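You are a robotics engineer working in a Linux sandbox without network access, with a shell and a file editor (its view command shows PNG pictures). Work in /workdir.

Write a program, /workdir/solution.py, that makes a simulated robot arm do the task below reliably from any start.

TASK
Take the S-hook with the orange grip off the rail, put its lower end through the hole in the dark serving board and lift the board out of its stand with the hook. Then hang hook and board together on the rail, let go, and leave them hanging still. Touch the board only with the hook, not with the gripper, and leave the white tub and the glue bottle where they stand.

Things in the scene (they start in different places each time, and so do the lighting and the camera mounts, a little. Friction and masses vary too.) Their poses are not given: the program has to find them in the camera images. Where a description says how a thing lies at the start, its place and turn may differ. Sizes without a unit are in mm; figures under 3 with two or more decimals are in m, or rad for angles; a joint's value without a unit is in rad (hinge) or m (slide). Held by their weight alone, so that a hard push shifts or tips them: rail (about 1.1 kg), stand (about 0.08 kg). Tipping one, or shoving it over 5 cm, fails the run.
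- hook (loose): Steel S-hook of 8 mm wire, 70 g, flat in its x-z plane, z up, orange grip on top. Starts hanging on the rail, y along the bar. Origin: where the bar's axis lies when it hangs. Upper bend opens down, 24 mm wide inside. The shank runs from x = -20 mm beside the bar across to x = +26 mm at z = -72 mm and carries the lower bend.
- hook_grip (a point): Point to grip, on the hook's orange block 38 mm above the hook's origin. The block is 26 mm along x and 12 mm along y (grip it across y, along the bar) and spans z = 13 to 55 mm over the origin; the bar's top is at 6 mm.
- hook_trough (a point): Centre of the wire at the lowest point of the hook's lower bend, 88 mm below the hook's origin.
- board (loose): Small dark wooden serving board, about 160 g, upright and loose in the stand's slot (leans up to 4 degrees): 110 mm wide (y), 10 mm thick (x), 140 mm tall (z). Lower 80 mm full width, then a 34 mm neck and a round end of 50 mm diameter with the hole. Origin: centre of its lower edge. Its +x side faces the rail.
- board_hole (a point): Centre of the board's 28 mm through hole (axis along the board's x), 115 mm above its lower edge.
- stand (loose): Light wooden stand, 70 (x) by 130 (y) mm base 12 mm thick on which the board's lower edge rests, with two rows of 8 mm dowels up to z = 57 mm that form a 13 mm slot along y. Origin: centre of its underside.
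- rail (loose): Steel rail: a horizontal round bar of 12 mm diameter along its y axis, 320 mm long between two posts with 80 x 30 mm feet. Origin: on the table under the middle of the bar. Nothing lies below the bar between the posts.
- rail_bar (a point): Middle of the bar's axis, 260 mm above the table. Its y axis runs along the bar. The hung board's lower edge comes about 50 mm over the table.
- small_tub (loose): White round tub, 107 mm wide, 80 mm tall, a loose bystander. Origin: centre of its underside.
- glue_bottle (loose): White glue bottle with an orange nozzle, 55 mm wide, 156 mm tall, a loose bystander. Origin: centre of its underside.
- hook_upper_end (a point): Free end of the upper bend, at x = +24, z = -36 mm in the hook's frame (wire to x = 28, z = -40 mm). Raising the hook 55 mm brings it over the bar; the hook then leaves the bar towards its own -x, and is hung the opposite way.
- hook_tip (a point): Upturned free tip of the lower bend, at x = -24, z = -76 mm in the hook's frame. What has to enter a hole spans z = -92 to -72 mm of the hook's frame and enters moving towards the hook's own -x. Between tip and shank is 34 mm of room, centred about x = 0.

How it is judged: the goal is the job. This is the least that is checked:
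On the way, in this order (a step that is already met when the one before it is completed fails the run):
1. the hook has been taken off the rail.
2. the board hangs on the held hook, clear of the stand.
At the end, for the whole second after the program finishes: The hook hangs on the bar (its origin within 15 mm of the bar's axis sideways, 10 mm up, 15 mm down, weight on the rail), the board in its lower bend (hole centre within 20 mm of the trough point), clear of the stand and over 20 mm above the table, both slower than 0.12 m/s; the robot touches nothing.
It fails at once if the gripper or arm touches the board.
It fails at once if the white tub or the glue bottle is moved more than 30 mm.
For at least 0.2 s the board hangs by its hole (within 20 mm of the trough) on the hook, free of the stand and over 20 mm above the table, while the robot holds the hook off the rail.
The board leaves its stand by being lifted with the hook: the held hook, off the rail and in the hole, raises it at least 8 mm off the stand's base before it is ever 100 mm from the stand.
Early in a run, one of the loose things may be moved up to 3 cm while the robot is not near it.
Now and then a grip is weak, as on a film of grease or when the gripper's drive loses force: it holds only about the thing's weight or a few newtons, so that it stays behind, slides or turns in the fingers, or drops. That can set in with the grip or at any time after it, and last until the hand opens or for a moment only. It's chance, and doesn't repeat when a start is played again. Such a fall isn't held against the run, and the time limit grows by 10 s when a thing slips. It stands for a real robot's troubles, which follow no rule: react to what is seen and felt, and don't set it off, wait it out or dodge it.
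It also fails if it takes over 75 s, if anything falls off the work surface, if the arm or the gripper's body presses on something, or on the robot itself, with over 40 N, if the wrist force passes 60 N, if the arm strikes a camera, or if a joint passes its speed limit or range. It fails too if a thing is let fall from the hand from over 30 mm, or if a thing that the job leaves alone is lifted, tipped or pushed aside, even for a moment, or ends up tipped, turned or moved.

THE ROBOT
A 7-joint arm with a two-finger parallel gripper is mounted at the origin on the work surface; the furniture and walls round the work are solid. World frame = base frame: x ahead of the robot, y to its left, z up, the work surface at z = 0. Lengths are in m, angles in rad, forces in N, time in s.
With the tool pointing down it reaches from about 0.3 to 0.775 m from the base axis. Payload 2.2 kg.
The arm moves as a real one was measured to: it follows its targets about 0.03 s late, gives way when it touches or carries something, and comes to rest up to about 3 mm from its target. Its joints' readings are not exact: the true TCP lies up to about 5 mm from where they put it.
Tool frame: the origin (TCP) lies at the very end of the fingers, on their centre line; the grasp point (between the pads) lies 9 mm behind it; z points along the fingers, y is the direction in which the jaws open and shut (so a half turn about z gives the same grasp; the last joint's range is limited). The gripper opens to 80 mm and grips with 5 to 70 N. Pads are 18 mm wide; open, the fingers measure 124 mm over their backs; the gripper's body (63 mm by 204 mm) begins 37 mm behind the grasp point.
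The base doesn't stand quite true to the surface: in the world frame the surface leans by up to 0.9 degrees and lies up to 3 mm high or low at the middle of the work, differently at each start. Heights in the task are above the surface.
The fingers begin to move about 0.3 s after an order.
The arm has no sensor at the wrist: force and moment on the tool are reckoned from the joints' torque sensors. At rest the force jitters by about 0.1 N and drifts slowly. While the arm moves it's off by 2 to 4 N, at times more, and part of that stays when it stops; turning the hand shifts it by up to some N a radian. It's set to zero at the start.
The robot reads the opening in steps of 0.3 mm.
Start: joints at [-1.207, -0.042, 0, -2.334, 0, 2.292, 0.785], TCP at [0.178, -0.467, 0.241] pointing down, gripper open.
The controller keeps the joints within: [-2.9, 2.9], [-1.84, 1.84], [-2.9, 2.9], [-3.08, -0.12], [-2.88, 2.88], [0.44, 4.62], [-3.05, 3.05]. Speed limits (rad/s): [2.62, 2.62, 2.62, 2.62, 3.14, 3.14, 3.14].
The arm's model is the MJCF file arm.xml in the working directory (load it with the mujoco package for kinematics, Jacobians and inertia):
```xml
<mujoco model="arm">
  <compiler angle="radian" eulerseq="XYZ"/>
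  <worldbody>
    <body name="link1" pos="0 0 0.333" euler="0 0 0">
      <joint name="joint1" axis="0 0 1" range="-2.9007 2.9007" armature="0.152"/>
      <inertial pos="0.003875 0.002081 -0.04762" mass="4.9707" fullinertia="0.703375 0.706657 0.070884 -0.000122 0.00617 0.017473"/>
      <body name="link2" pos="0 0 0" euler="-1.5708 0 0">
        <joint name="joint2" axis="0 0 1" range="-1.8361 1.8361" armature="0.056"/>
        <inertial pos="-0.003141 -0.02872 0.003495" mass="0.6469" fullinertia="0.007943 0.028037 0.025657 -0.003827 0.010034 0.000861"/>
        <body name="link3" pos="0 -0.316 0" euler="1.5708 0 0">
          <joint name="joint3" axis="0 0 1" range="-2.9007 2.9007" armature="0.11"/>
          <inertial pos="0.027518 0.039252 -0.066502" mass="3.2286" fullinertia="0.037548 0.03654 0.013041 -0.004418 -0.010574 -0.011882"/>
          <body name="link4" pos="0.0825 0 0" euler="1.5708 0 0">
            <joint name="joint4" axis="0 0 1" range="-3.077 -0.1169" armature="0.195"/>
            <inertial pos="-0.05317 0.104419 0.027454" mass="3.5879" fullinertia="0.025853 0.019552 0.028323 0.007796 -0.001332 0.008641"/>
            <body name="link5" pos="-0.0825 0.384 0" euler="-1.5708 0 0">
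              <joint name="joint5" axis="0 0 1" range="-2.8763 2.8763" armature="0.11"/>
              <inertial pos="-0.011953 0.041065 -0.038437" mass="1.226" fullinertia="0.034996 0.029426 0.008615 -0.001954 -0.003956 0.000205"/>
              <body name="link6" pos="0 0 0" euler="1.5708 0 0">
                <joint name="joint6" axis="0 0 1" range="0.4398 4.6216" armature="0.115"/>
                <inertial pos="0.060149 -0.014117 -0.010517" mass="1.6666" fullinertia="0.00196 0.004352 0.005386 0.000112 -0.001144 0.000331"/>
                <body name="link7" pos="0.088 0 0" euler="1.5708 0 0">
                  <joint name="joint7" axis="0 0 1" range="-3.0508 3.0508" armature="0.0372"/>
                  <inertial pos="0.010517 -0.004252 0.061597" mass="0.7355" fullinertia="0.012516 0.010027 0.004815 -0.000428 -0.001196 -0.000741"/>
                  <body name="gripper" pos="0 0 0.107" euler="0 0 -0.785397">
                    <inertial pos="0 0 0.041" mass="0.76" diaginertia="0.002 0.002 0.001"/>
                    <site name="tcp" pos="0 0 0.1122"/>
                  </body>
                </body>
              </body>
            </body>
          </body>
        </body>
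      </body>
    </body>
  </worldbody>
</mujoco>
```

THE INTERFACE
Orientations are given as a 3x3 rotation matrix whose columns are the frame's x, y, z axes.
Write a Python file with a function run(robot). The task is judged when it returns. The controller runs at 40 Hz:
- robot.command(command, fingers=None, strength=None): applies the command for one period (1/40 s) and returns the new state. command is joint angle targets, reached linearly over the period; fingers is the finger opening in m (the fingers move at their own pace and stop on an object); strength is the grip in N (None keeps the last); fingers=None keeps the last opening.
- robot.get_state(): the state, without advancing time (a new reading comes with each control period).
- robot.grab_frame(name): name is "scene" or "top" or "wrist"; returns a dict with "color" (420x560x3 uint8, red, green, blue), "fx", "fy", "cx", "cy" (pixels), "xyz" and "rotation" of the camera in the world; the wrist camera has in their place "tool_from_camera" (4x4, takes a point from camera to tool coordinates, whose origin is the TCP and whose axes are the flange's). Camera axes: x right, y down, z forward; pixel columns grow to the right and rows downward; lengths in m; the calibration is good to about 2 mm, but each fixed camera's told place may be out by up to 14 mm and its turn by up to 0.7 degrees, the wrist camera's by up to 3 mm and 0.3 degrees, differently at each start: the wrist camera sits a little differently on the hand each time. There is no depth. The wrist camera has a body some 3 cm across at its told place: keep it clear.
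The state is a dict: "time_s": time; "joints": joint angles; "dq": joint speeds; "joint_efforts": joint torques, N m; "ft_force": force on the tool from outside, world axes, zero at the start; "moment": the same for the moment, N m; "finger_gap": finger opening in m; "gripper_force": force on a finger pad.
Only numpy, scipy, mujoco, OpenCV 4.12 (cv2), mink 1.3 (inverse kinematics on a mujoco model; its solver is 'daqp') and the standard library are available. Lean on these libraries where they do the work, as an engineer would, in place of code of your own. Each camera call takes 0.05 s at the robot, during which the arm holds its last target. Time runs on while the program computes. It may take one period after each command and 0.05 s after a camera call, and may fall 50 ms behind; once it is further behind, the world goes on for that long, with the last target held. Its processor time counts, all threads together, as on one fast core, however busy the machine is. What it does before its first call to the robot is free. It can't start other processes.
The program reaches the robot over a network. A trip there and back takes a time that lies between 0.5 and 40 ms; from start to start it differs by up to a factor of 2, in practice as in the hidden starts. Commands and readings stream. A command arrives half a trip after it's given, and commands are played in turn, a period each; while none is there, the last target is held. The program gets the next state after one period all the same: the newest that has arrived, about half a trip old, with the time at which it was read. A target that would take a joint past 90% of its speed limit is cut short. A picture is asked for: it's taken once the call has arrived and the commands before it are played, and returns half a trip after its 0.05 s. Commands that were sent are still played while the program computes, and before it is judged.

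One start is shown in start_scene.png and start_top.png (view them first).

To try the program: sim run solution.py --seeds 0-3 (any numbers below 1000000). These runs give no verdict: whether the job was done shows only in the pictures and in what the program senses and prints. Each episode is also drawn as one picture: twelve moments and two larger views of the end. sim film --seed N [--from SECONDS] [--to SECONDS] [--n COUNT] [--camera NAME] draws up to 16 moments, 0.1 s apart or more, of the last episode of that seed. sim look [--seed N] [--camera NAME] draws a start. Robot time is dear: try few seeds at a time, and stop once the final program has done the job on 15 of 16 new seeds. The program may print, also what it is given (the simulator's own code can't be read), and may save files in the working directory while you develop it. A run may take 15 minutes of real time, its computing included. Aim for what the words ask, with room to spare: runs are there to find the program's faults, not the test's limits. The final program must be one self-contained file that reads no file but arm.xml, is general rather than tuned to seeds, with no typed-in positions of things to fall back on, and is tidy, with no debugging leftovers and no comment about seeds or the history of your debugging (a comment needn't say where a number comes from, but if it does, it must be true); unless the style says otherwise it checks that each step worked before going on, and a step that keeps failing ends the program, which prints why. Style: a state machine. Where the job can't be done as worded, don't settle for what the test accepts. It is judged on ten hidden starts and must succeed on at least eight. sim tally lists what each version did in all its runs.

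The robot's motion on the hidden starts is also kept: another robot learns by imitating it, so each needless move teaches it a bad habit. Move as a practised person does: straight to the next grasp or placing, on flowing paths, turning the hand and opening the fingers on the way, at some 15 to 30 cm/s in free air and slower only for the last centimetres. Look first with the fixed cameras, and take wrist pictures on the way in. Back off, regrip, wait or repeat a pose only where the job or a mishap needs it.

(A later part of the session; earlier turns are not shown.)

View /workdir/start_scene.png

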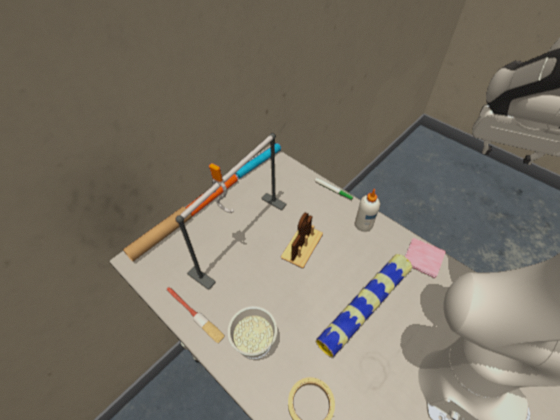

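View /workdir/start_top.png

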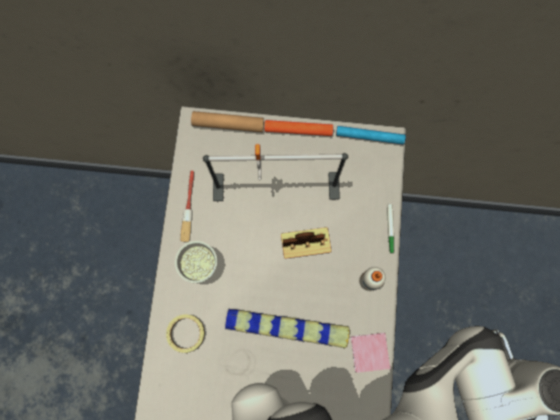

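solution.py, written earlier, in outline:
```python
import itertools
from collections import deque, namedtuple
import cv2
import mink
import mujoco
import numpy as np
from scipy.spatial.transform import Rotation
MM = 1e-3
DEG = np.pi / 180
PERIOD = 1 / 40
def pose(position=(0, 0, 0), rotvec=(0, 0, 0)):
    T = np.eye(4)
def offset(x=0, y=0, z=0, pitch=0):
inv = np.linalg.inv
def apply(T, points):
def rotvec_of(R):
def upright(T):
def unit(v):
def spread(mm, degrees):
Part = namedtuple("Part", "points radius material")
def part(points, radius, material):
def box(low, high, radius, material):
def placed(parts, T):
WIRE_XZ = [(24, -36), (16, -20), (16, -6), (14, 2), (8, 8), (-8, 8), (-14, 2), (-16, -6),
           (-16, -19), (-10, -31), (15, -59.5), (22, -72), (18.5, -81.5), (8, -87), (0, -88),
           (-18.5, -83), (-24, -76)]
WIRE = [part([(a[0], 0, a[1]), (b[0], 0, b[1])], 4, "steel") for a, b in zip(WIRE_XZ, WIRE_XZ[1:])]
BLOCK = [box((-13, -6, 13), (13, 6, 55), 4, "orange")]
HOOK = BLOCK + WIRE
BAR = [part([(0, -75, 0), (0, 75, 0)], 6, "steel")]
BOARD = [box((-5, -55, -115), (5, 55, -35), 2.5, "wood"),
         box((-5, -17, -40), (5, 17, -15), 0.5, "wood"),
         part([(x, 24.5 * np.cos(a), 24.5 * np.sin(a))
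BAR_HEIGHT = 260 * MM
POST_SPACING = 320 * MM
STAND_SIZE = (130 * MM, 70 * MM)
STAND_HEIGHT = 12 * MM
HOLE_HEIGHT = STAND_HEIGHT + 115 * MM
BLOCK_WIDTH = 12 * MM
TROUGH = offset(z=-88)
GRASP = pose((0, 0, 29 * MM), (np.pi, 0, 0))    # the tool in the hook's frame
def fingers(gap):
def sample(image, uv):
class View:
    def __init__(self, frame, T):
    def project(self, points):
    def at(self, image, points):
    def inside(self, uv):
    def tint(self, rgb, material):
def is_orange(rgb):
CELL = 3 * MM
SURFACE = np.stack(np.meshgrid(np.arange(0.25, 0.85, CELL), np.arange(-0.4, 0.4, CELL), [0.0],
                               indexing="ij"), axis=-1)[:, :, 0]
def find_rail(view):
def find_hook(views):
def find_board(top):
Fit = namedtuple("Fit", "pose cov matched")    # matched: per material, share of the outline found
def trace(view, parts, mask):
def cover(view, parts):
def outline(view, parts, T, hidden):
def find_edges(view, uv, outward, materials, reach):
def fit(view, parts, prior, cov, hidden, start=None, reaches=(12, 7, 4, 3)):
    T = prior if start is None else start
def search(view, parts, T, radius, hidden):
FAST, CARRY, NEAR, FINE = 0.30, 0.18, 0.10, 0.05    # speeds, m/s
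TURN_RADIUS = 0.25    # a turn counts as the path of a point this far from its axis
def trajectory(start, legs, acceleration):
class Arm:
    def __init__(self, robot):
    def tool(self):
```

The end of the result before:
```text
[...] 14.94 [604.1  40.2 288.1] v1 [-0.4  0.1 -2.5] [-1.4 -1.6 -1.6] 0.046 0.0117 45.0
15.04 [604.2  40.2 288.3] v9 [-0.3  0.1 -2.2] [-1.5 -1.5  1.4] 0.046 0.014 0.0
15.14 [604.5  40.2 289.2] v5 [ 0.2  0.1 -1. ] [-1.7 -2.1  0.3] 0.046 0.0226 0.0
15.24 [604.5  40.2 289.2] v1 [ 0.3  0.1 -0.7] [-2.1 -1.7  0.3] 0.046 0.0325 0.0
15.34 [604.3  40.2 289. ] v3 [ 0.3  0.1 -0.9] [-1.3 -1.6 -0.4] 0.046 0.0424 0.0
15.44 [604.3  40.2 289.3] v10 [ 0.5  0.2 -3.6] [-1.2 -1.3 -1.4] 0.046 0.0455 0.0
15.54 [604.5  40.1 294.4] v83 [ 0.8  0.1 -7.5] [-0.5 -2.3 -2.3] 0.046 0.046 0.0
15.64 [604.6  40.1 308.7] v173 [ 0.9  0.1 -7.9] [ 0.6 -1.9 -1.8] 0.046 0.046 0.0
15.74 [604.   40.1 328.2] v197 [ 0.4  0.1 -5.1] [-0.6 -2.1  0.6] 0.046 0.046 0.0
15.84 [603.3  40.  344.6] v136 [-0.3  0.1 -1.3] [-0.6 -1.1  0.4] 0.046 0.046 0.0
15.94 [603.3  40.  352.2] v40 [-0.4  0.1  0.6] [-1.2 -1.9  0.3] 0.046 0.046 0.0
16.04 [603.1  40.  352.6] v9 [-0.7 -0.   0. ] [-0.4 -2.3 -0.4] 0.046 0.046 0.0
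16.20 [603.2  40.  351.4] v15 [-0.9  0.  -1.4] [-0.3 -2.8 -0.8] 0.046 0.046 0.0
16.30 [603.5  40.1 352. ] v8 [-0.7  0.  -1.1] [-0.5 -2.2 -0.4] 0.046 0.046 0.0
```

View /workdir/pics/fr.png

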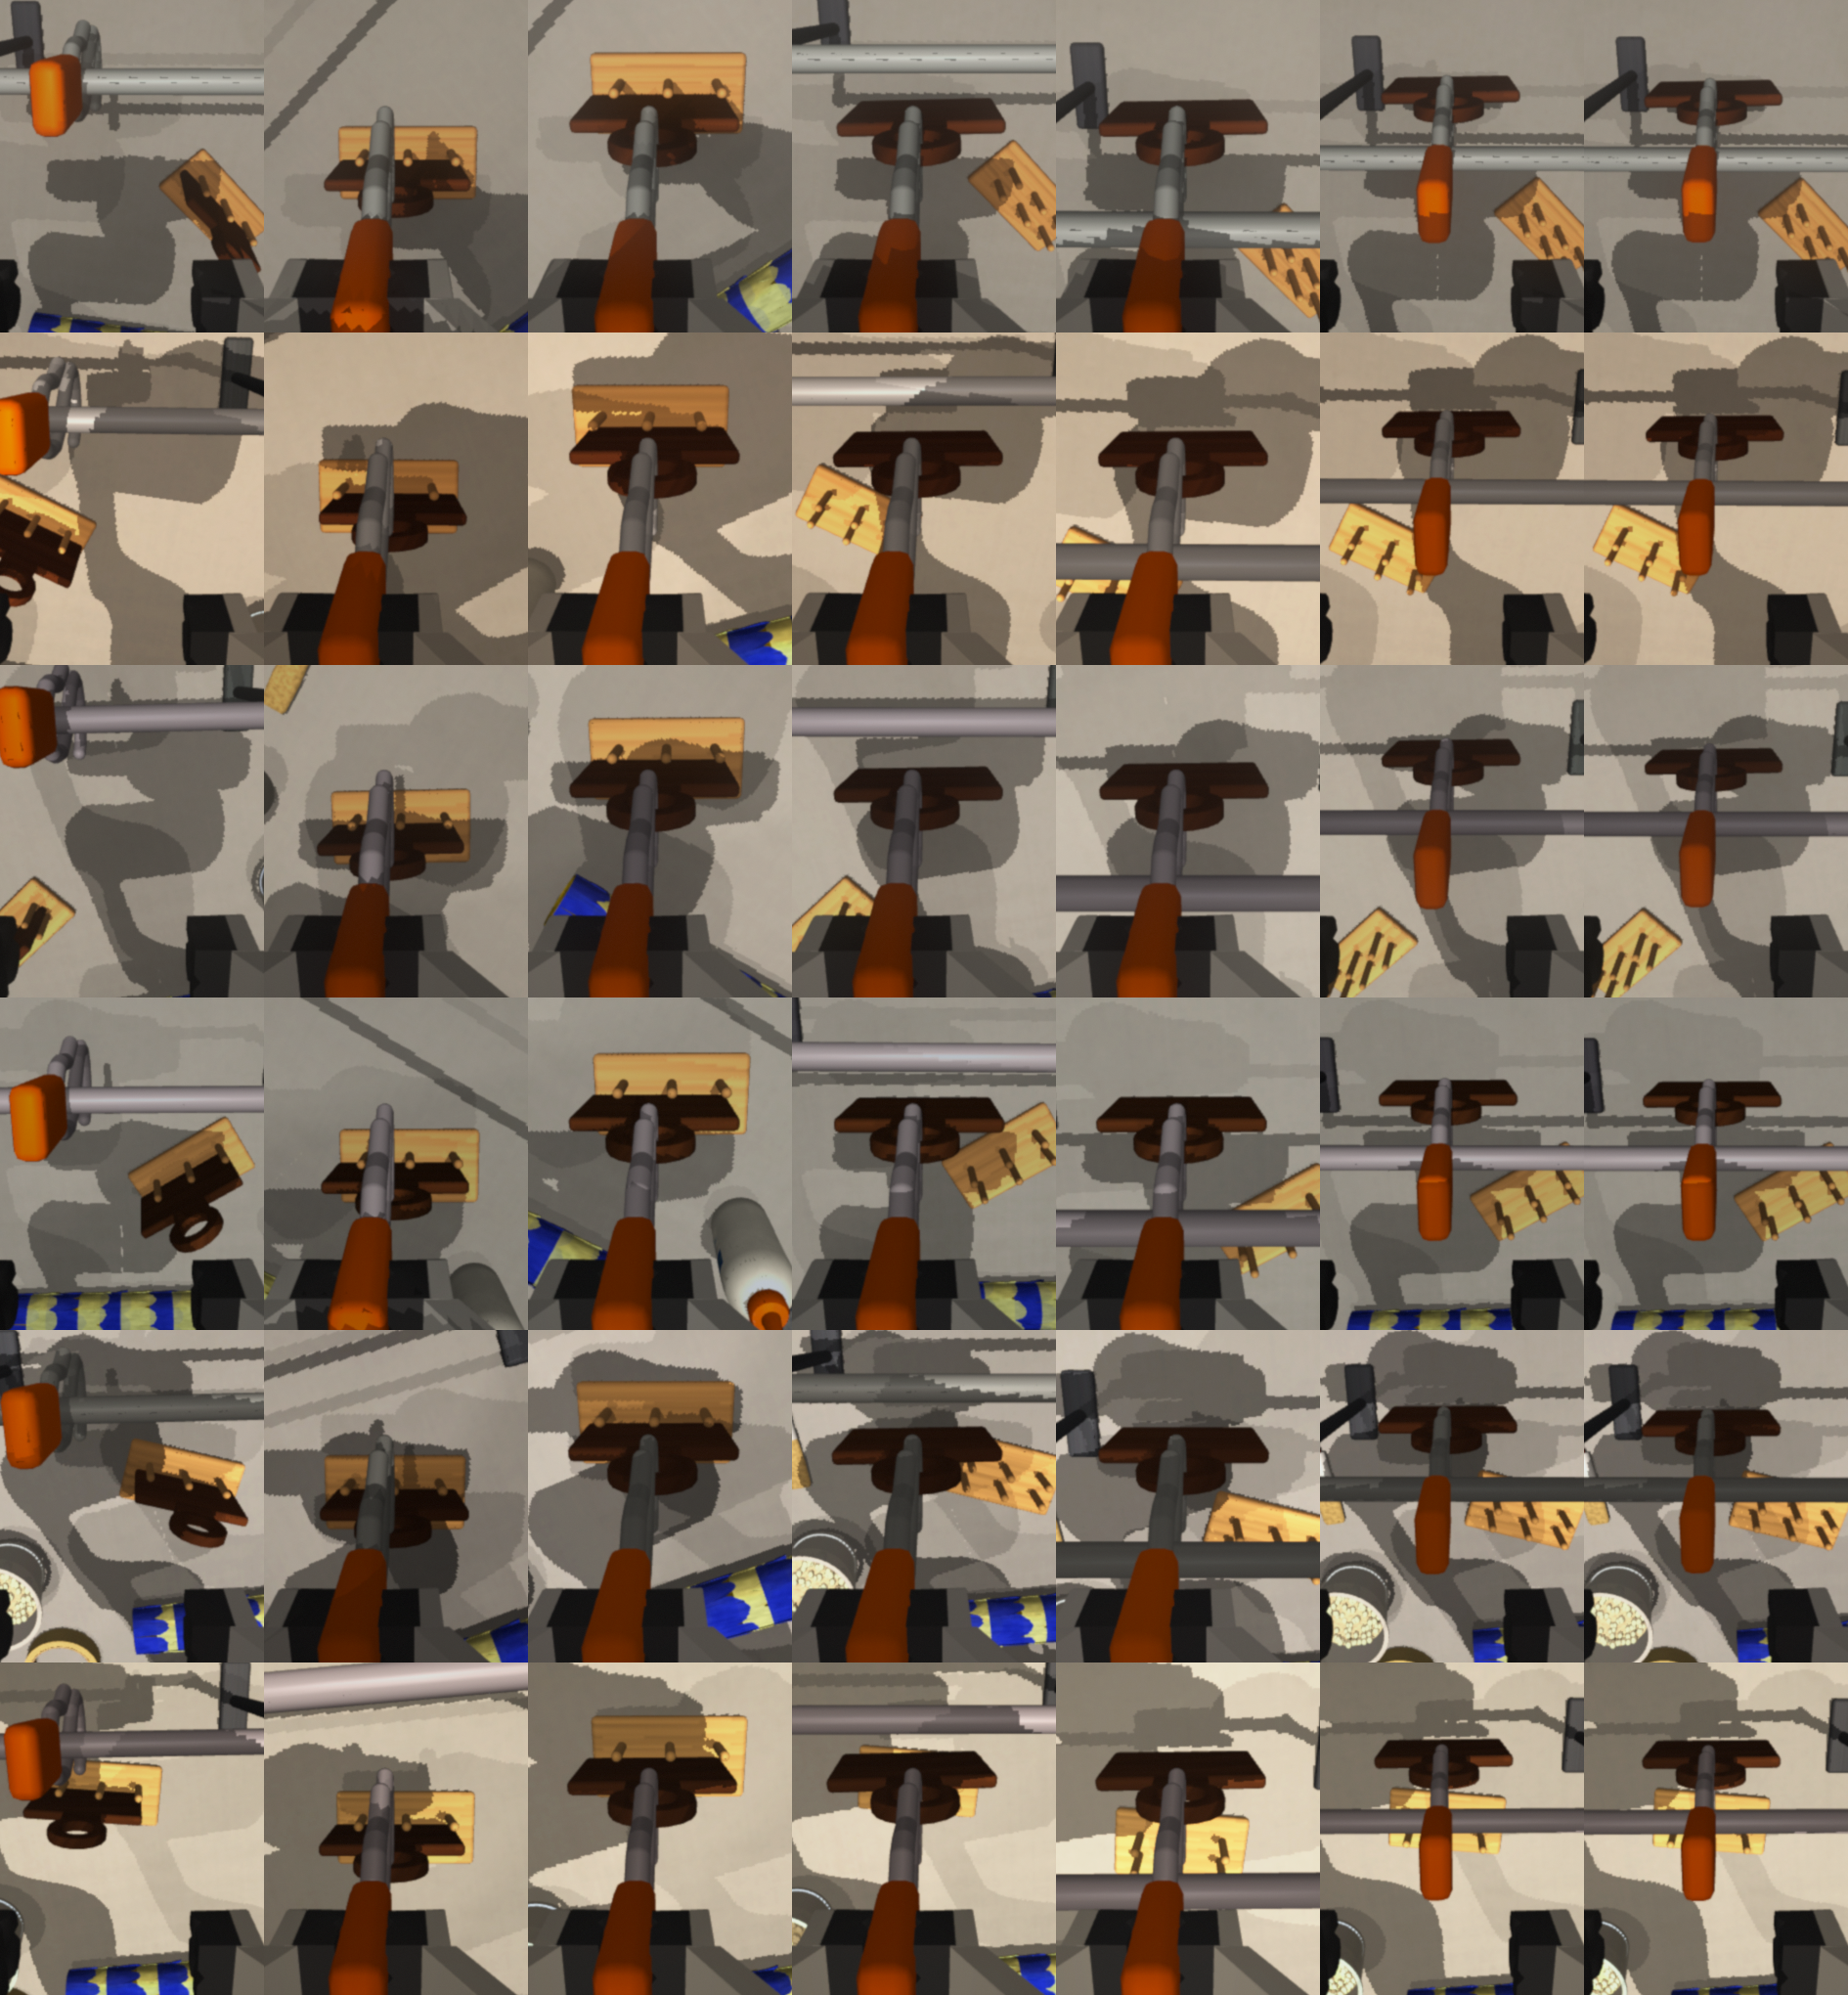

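```bash
cd /workdir; cat > dev/t6.py <<'E'
import sys,pickle,glob,numpy as np,mujoco
sys.path.insert(0,'/workdir'); import solution as S
from solution import *
np.set_printoptions(precision=1,suppress=True,linewidth=170)
m=mujoco.MjModel.from_xml_path('/workdir/arm.xml'); d=mujoco.MjData(m)
def fk(q):
    d.qpos[:]=q; mujoco.mj_kinematics(m,d); T=pose(d.site_xpos[0]); T[:3,:3]=d.site_xmat[0].reshape(3,3); return T
def views(p):
    log=pickle.load(open(p,'rb')); out=[]
    for e,n in zip(log,log[1:]):
        if e[0]=='frame' and e[1]=='wrist': T=fk(n[1]['joints']); out.append((View(e[2],T@e[2]['tool_from_camera']),T,n[1]['finger_gap']))
    return out
def loc(F,T): D=inv(F)@T; return np.r_[D[:3,3]*1e3,rotvec_of(D)/DEG]
if __name__=='__main__':
  for p in sorted(glob.glob('data/run_*')):
    V=views(p); print(p)
    v,T,g=V[1]; hid=cover(v,placed(fingers(g)[1:],T)); H=fit(v,HOOK,T@inv(GRASP),spread(3,3),hid).pose; F=upright(H); grip=inv(T)@H
    for k in (0,1,5,6,7):
        v,T,g=V[k]; Hk=H if k<2 else T@grip if k<7 else F
        hid=cover(v,placed(fingers(g)[1:],T)); f=fit(v,HOOK,Hk,spread(3,3),hid)
        b=fit(v,BAR,F,spread((3,.1,.01),(.3,.1,1)),cover(v,placed(fingers(g),T)+placed(HOOK,f.pose)))
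        b2=fit(v,BAR,F,spread((3,.1,3),(.3,.1,1)),cover(v,placed(fingers(g),T)+placed(HOOK,f.pose)))
        print(' ',k,'hook',loc(F,f.pose),'bar',loc(F,b.pose)[[0,5]],loc(F,b2.pose)[[0,2]],b.matched)
E
python dev/t6.py
```

```text
data/run_16004_1387.pkl
  0 hook [ 1.3 -1.  -1.6  0.   3.   0. ] bar [ 1.2 -0.2] [1.7 2.6] {'steel': 0.75}
  1 hook [-0.4  0.1 -0.7 -0.6  2.8 -0. ] bar [ 0.4 -0.2] [ 0.3 -0.2] {'steel': 0.93}
  5 hook [-49.    0.2  55.6  -0.3  -0.7  -0.2] bar [ 1.3 -0.2] [1.5 1.5] {'steel': 0.8}
  6 hook [ 0.2 -0.1  0.1 -0.3 -0.8 -0.1] bar [ 0.4 -0.2] [ 0.3 -0.2] {'steel': 0.93}
  7 hook [ 0.8 -0.  -1.7  0.1 -2.1 -0.2] bar [ 1.3 -0.1] [2.1 2.1] {'steel': 0.9}
data/run_16115_1472.pkl
  0 hook [ 1.1  0.9 -0.8  0.7  2.8  0.3] bar [1.1 0.4] [1.2 0.6] {'steel': 0.84}
  1 hook [-0.3  0.  -0.6  0.8  2.4  0.3] bar [0.4 0.7] [ 0.3 -0.2] {'steel': 0.93}
  5 hook [-49.5   0.5  55.2   0.1   0.1  -0.1] bar [1.3 0.3] [1.4 0.2] {'steel': 0.82}
  6 hook [ 0.   0.2  0.1  0.1  0.  -0.1] bar [0.3 0.6] [ 0.2 -0.1] {'steel': 0.67}
  7 hook [ 0.3  0.5 -1.7  1.6  1.   0.1] bar [1.  0.5] [1.3 0.8] {'steel': 0.9}
data/run_16118_1475.pkl
  0 hook [ 1.5  0.9 -0.4  0.1  3.2  0.1] bar [ 1.4 -0.2] [1.5 0.4] {'steel': 0.8}
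  1 hook [-0.1  0.  -0.3  0.1  3.3  0.1] bar [ 0.4 -0.2] [1. 1.] {'steel': 0.93}
  5 hook [-48.3  -0.7  56.1   0.   -0.3   0.3] bar [ 1.8 -0.2] [1.8 0.1] {'steel': 0.8}
  6 hook [ 0.5 -0.2  0.6  0.  -0.4  0.1] bar [ 0.4 -0.2] [ 0.3 -0.2] {'steel': 0.93}
  7 hook [ 0.9  0.1 -1.   0.2 -1.1  0.4] bar [ 1.3 -0.1] [1.3 0.2] {'steel': 0.85}
data/run_16118_1478.pkl
  0 hook [ 0.6 -0.5 -0.8  0.8  2.3 -0.1] bar [ 0.7 -0.2] [ 0.6 -0.1] {'steel': 0.49}
  1 hook [-0.1  0.  -0.2 -0.1  1.6  0. ] bar [0.1 0.1] [ 0.1 -0.1] {'steel': 0.71}
  5 hook [-48.8  -0.3  56.   -0.1  -0.1  -0.2] bar [ 0.9 -0.2] [ 0.9 -0.1] {'steel': 0.64}
  6 hook [ 0.1  0.1  0.3 -0.2 -0.3  0. ] bar [0.1 0.1] [ 0.1 -0. ] {'steel': 0.79}
  7 hook [ 0.3  0.3 -1.2  0.9 -1.7 -0.1] bar [ 0.7 -0.1] [ 0.6 -0.2] {'steel': 0.79}
data/run_16121_1470.pkl
  0 hook [ 1.5  0.4 -0.4 -0.1  3.  -0.5] bar [ 0.8 -0.7] [0.9 0.1] {'steel': 0.79}
  1 hook [-0.3  0.1 -0.5 -0.3  2.4  0. ] bar [ 0.3 -0.7] [ 0.2 -0.1] {'steel': 0.88}
  5 hook [-49.    0.9  55.5  -0.1   0.1  -0.1] bar [ 1.1 -0.7] [1.6 2.2] {'steel': 0.77}
  6 hook [ 0.   0.1  0.1 -0.1 -0.1 -0.2] bar [ 0.4 -0.7] [ 0.3 -0.2] {'steel': 0.91}
  7 hook [ 1.   0.3 -1.1 -0.5 -2.8 -0.8] bar [ 1.3 -0.7] [2.  1.8] {'steel': 0.92}
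data/run_16165_1505.pkl
  0 hook [ 1.3 -0.8 -0.6 -0.3  2.9 -0.1] bar [ 1.4 -0.3] [1.4 0.1] {'steel': 0.85}
  1 hook [-0.3  0.1 -0.6 -0.9  2.1 -0. ] bar [ 0.1 -0.4] [0.1 0.3] {'steel': 0.93}
  5 hook [-48.7   0.8  55.7  -0.1  -0.1  -0.3] bar [ 1.3 -0.3] [1.9 3.9] {'steel': 0.8}
  6 hook [ 0.   0.   0.2 -0.2 -0.2 -0.1] bar [ 0.2 -0.4] [2.1 3.4] {'steel': 0.9}
  7 hook [ 0.7 -0.2 -1.2 -0.3 -1.3 -0.2] bar [ 1.3 -0.4] [2. 2.] {'steel': 0.92}
data/run_16171_1508.pkl
  0 hook [ 1.1  1.4 -1.4 -0.3  2.4 -0.3] bar [ 1.1 -0.4] [1.4 1.7] {'steel': 0.85}
  1 hook [-0.1  0.  -0.2  0.1  2.3  0. ] bar [ 0.3 -0.6] [ 0.2 -0.2] {'steel': 0.88}
  5 hook [-48.8  -0.5  55.7   0.1   0.3  -0.4] bar [ 1.1 -0.4] [1.5 2.9] {'steel': 0.77}
  6 hook [ 0.1 -0.   0.2  0.1  0.3 -0.2] bar [ 0.3 -0.6] [ 0.2 -0.1] {'steel': 0.91}
  7 hook [ 0.9  0.1 -1.7 -0.3 -2.3 -1.1] bar [ 1.2 -0.6] [1.3 0.5] {'steel': 0.72}
```

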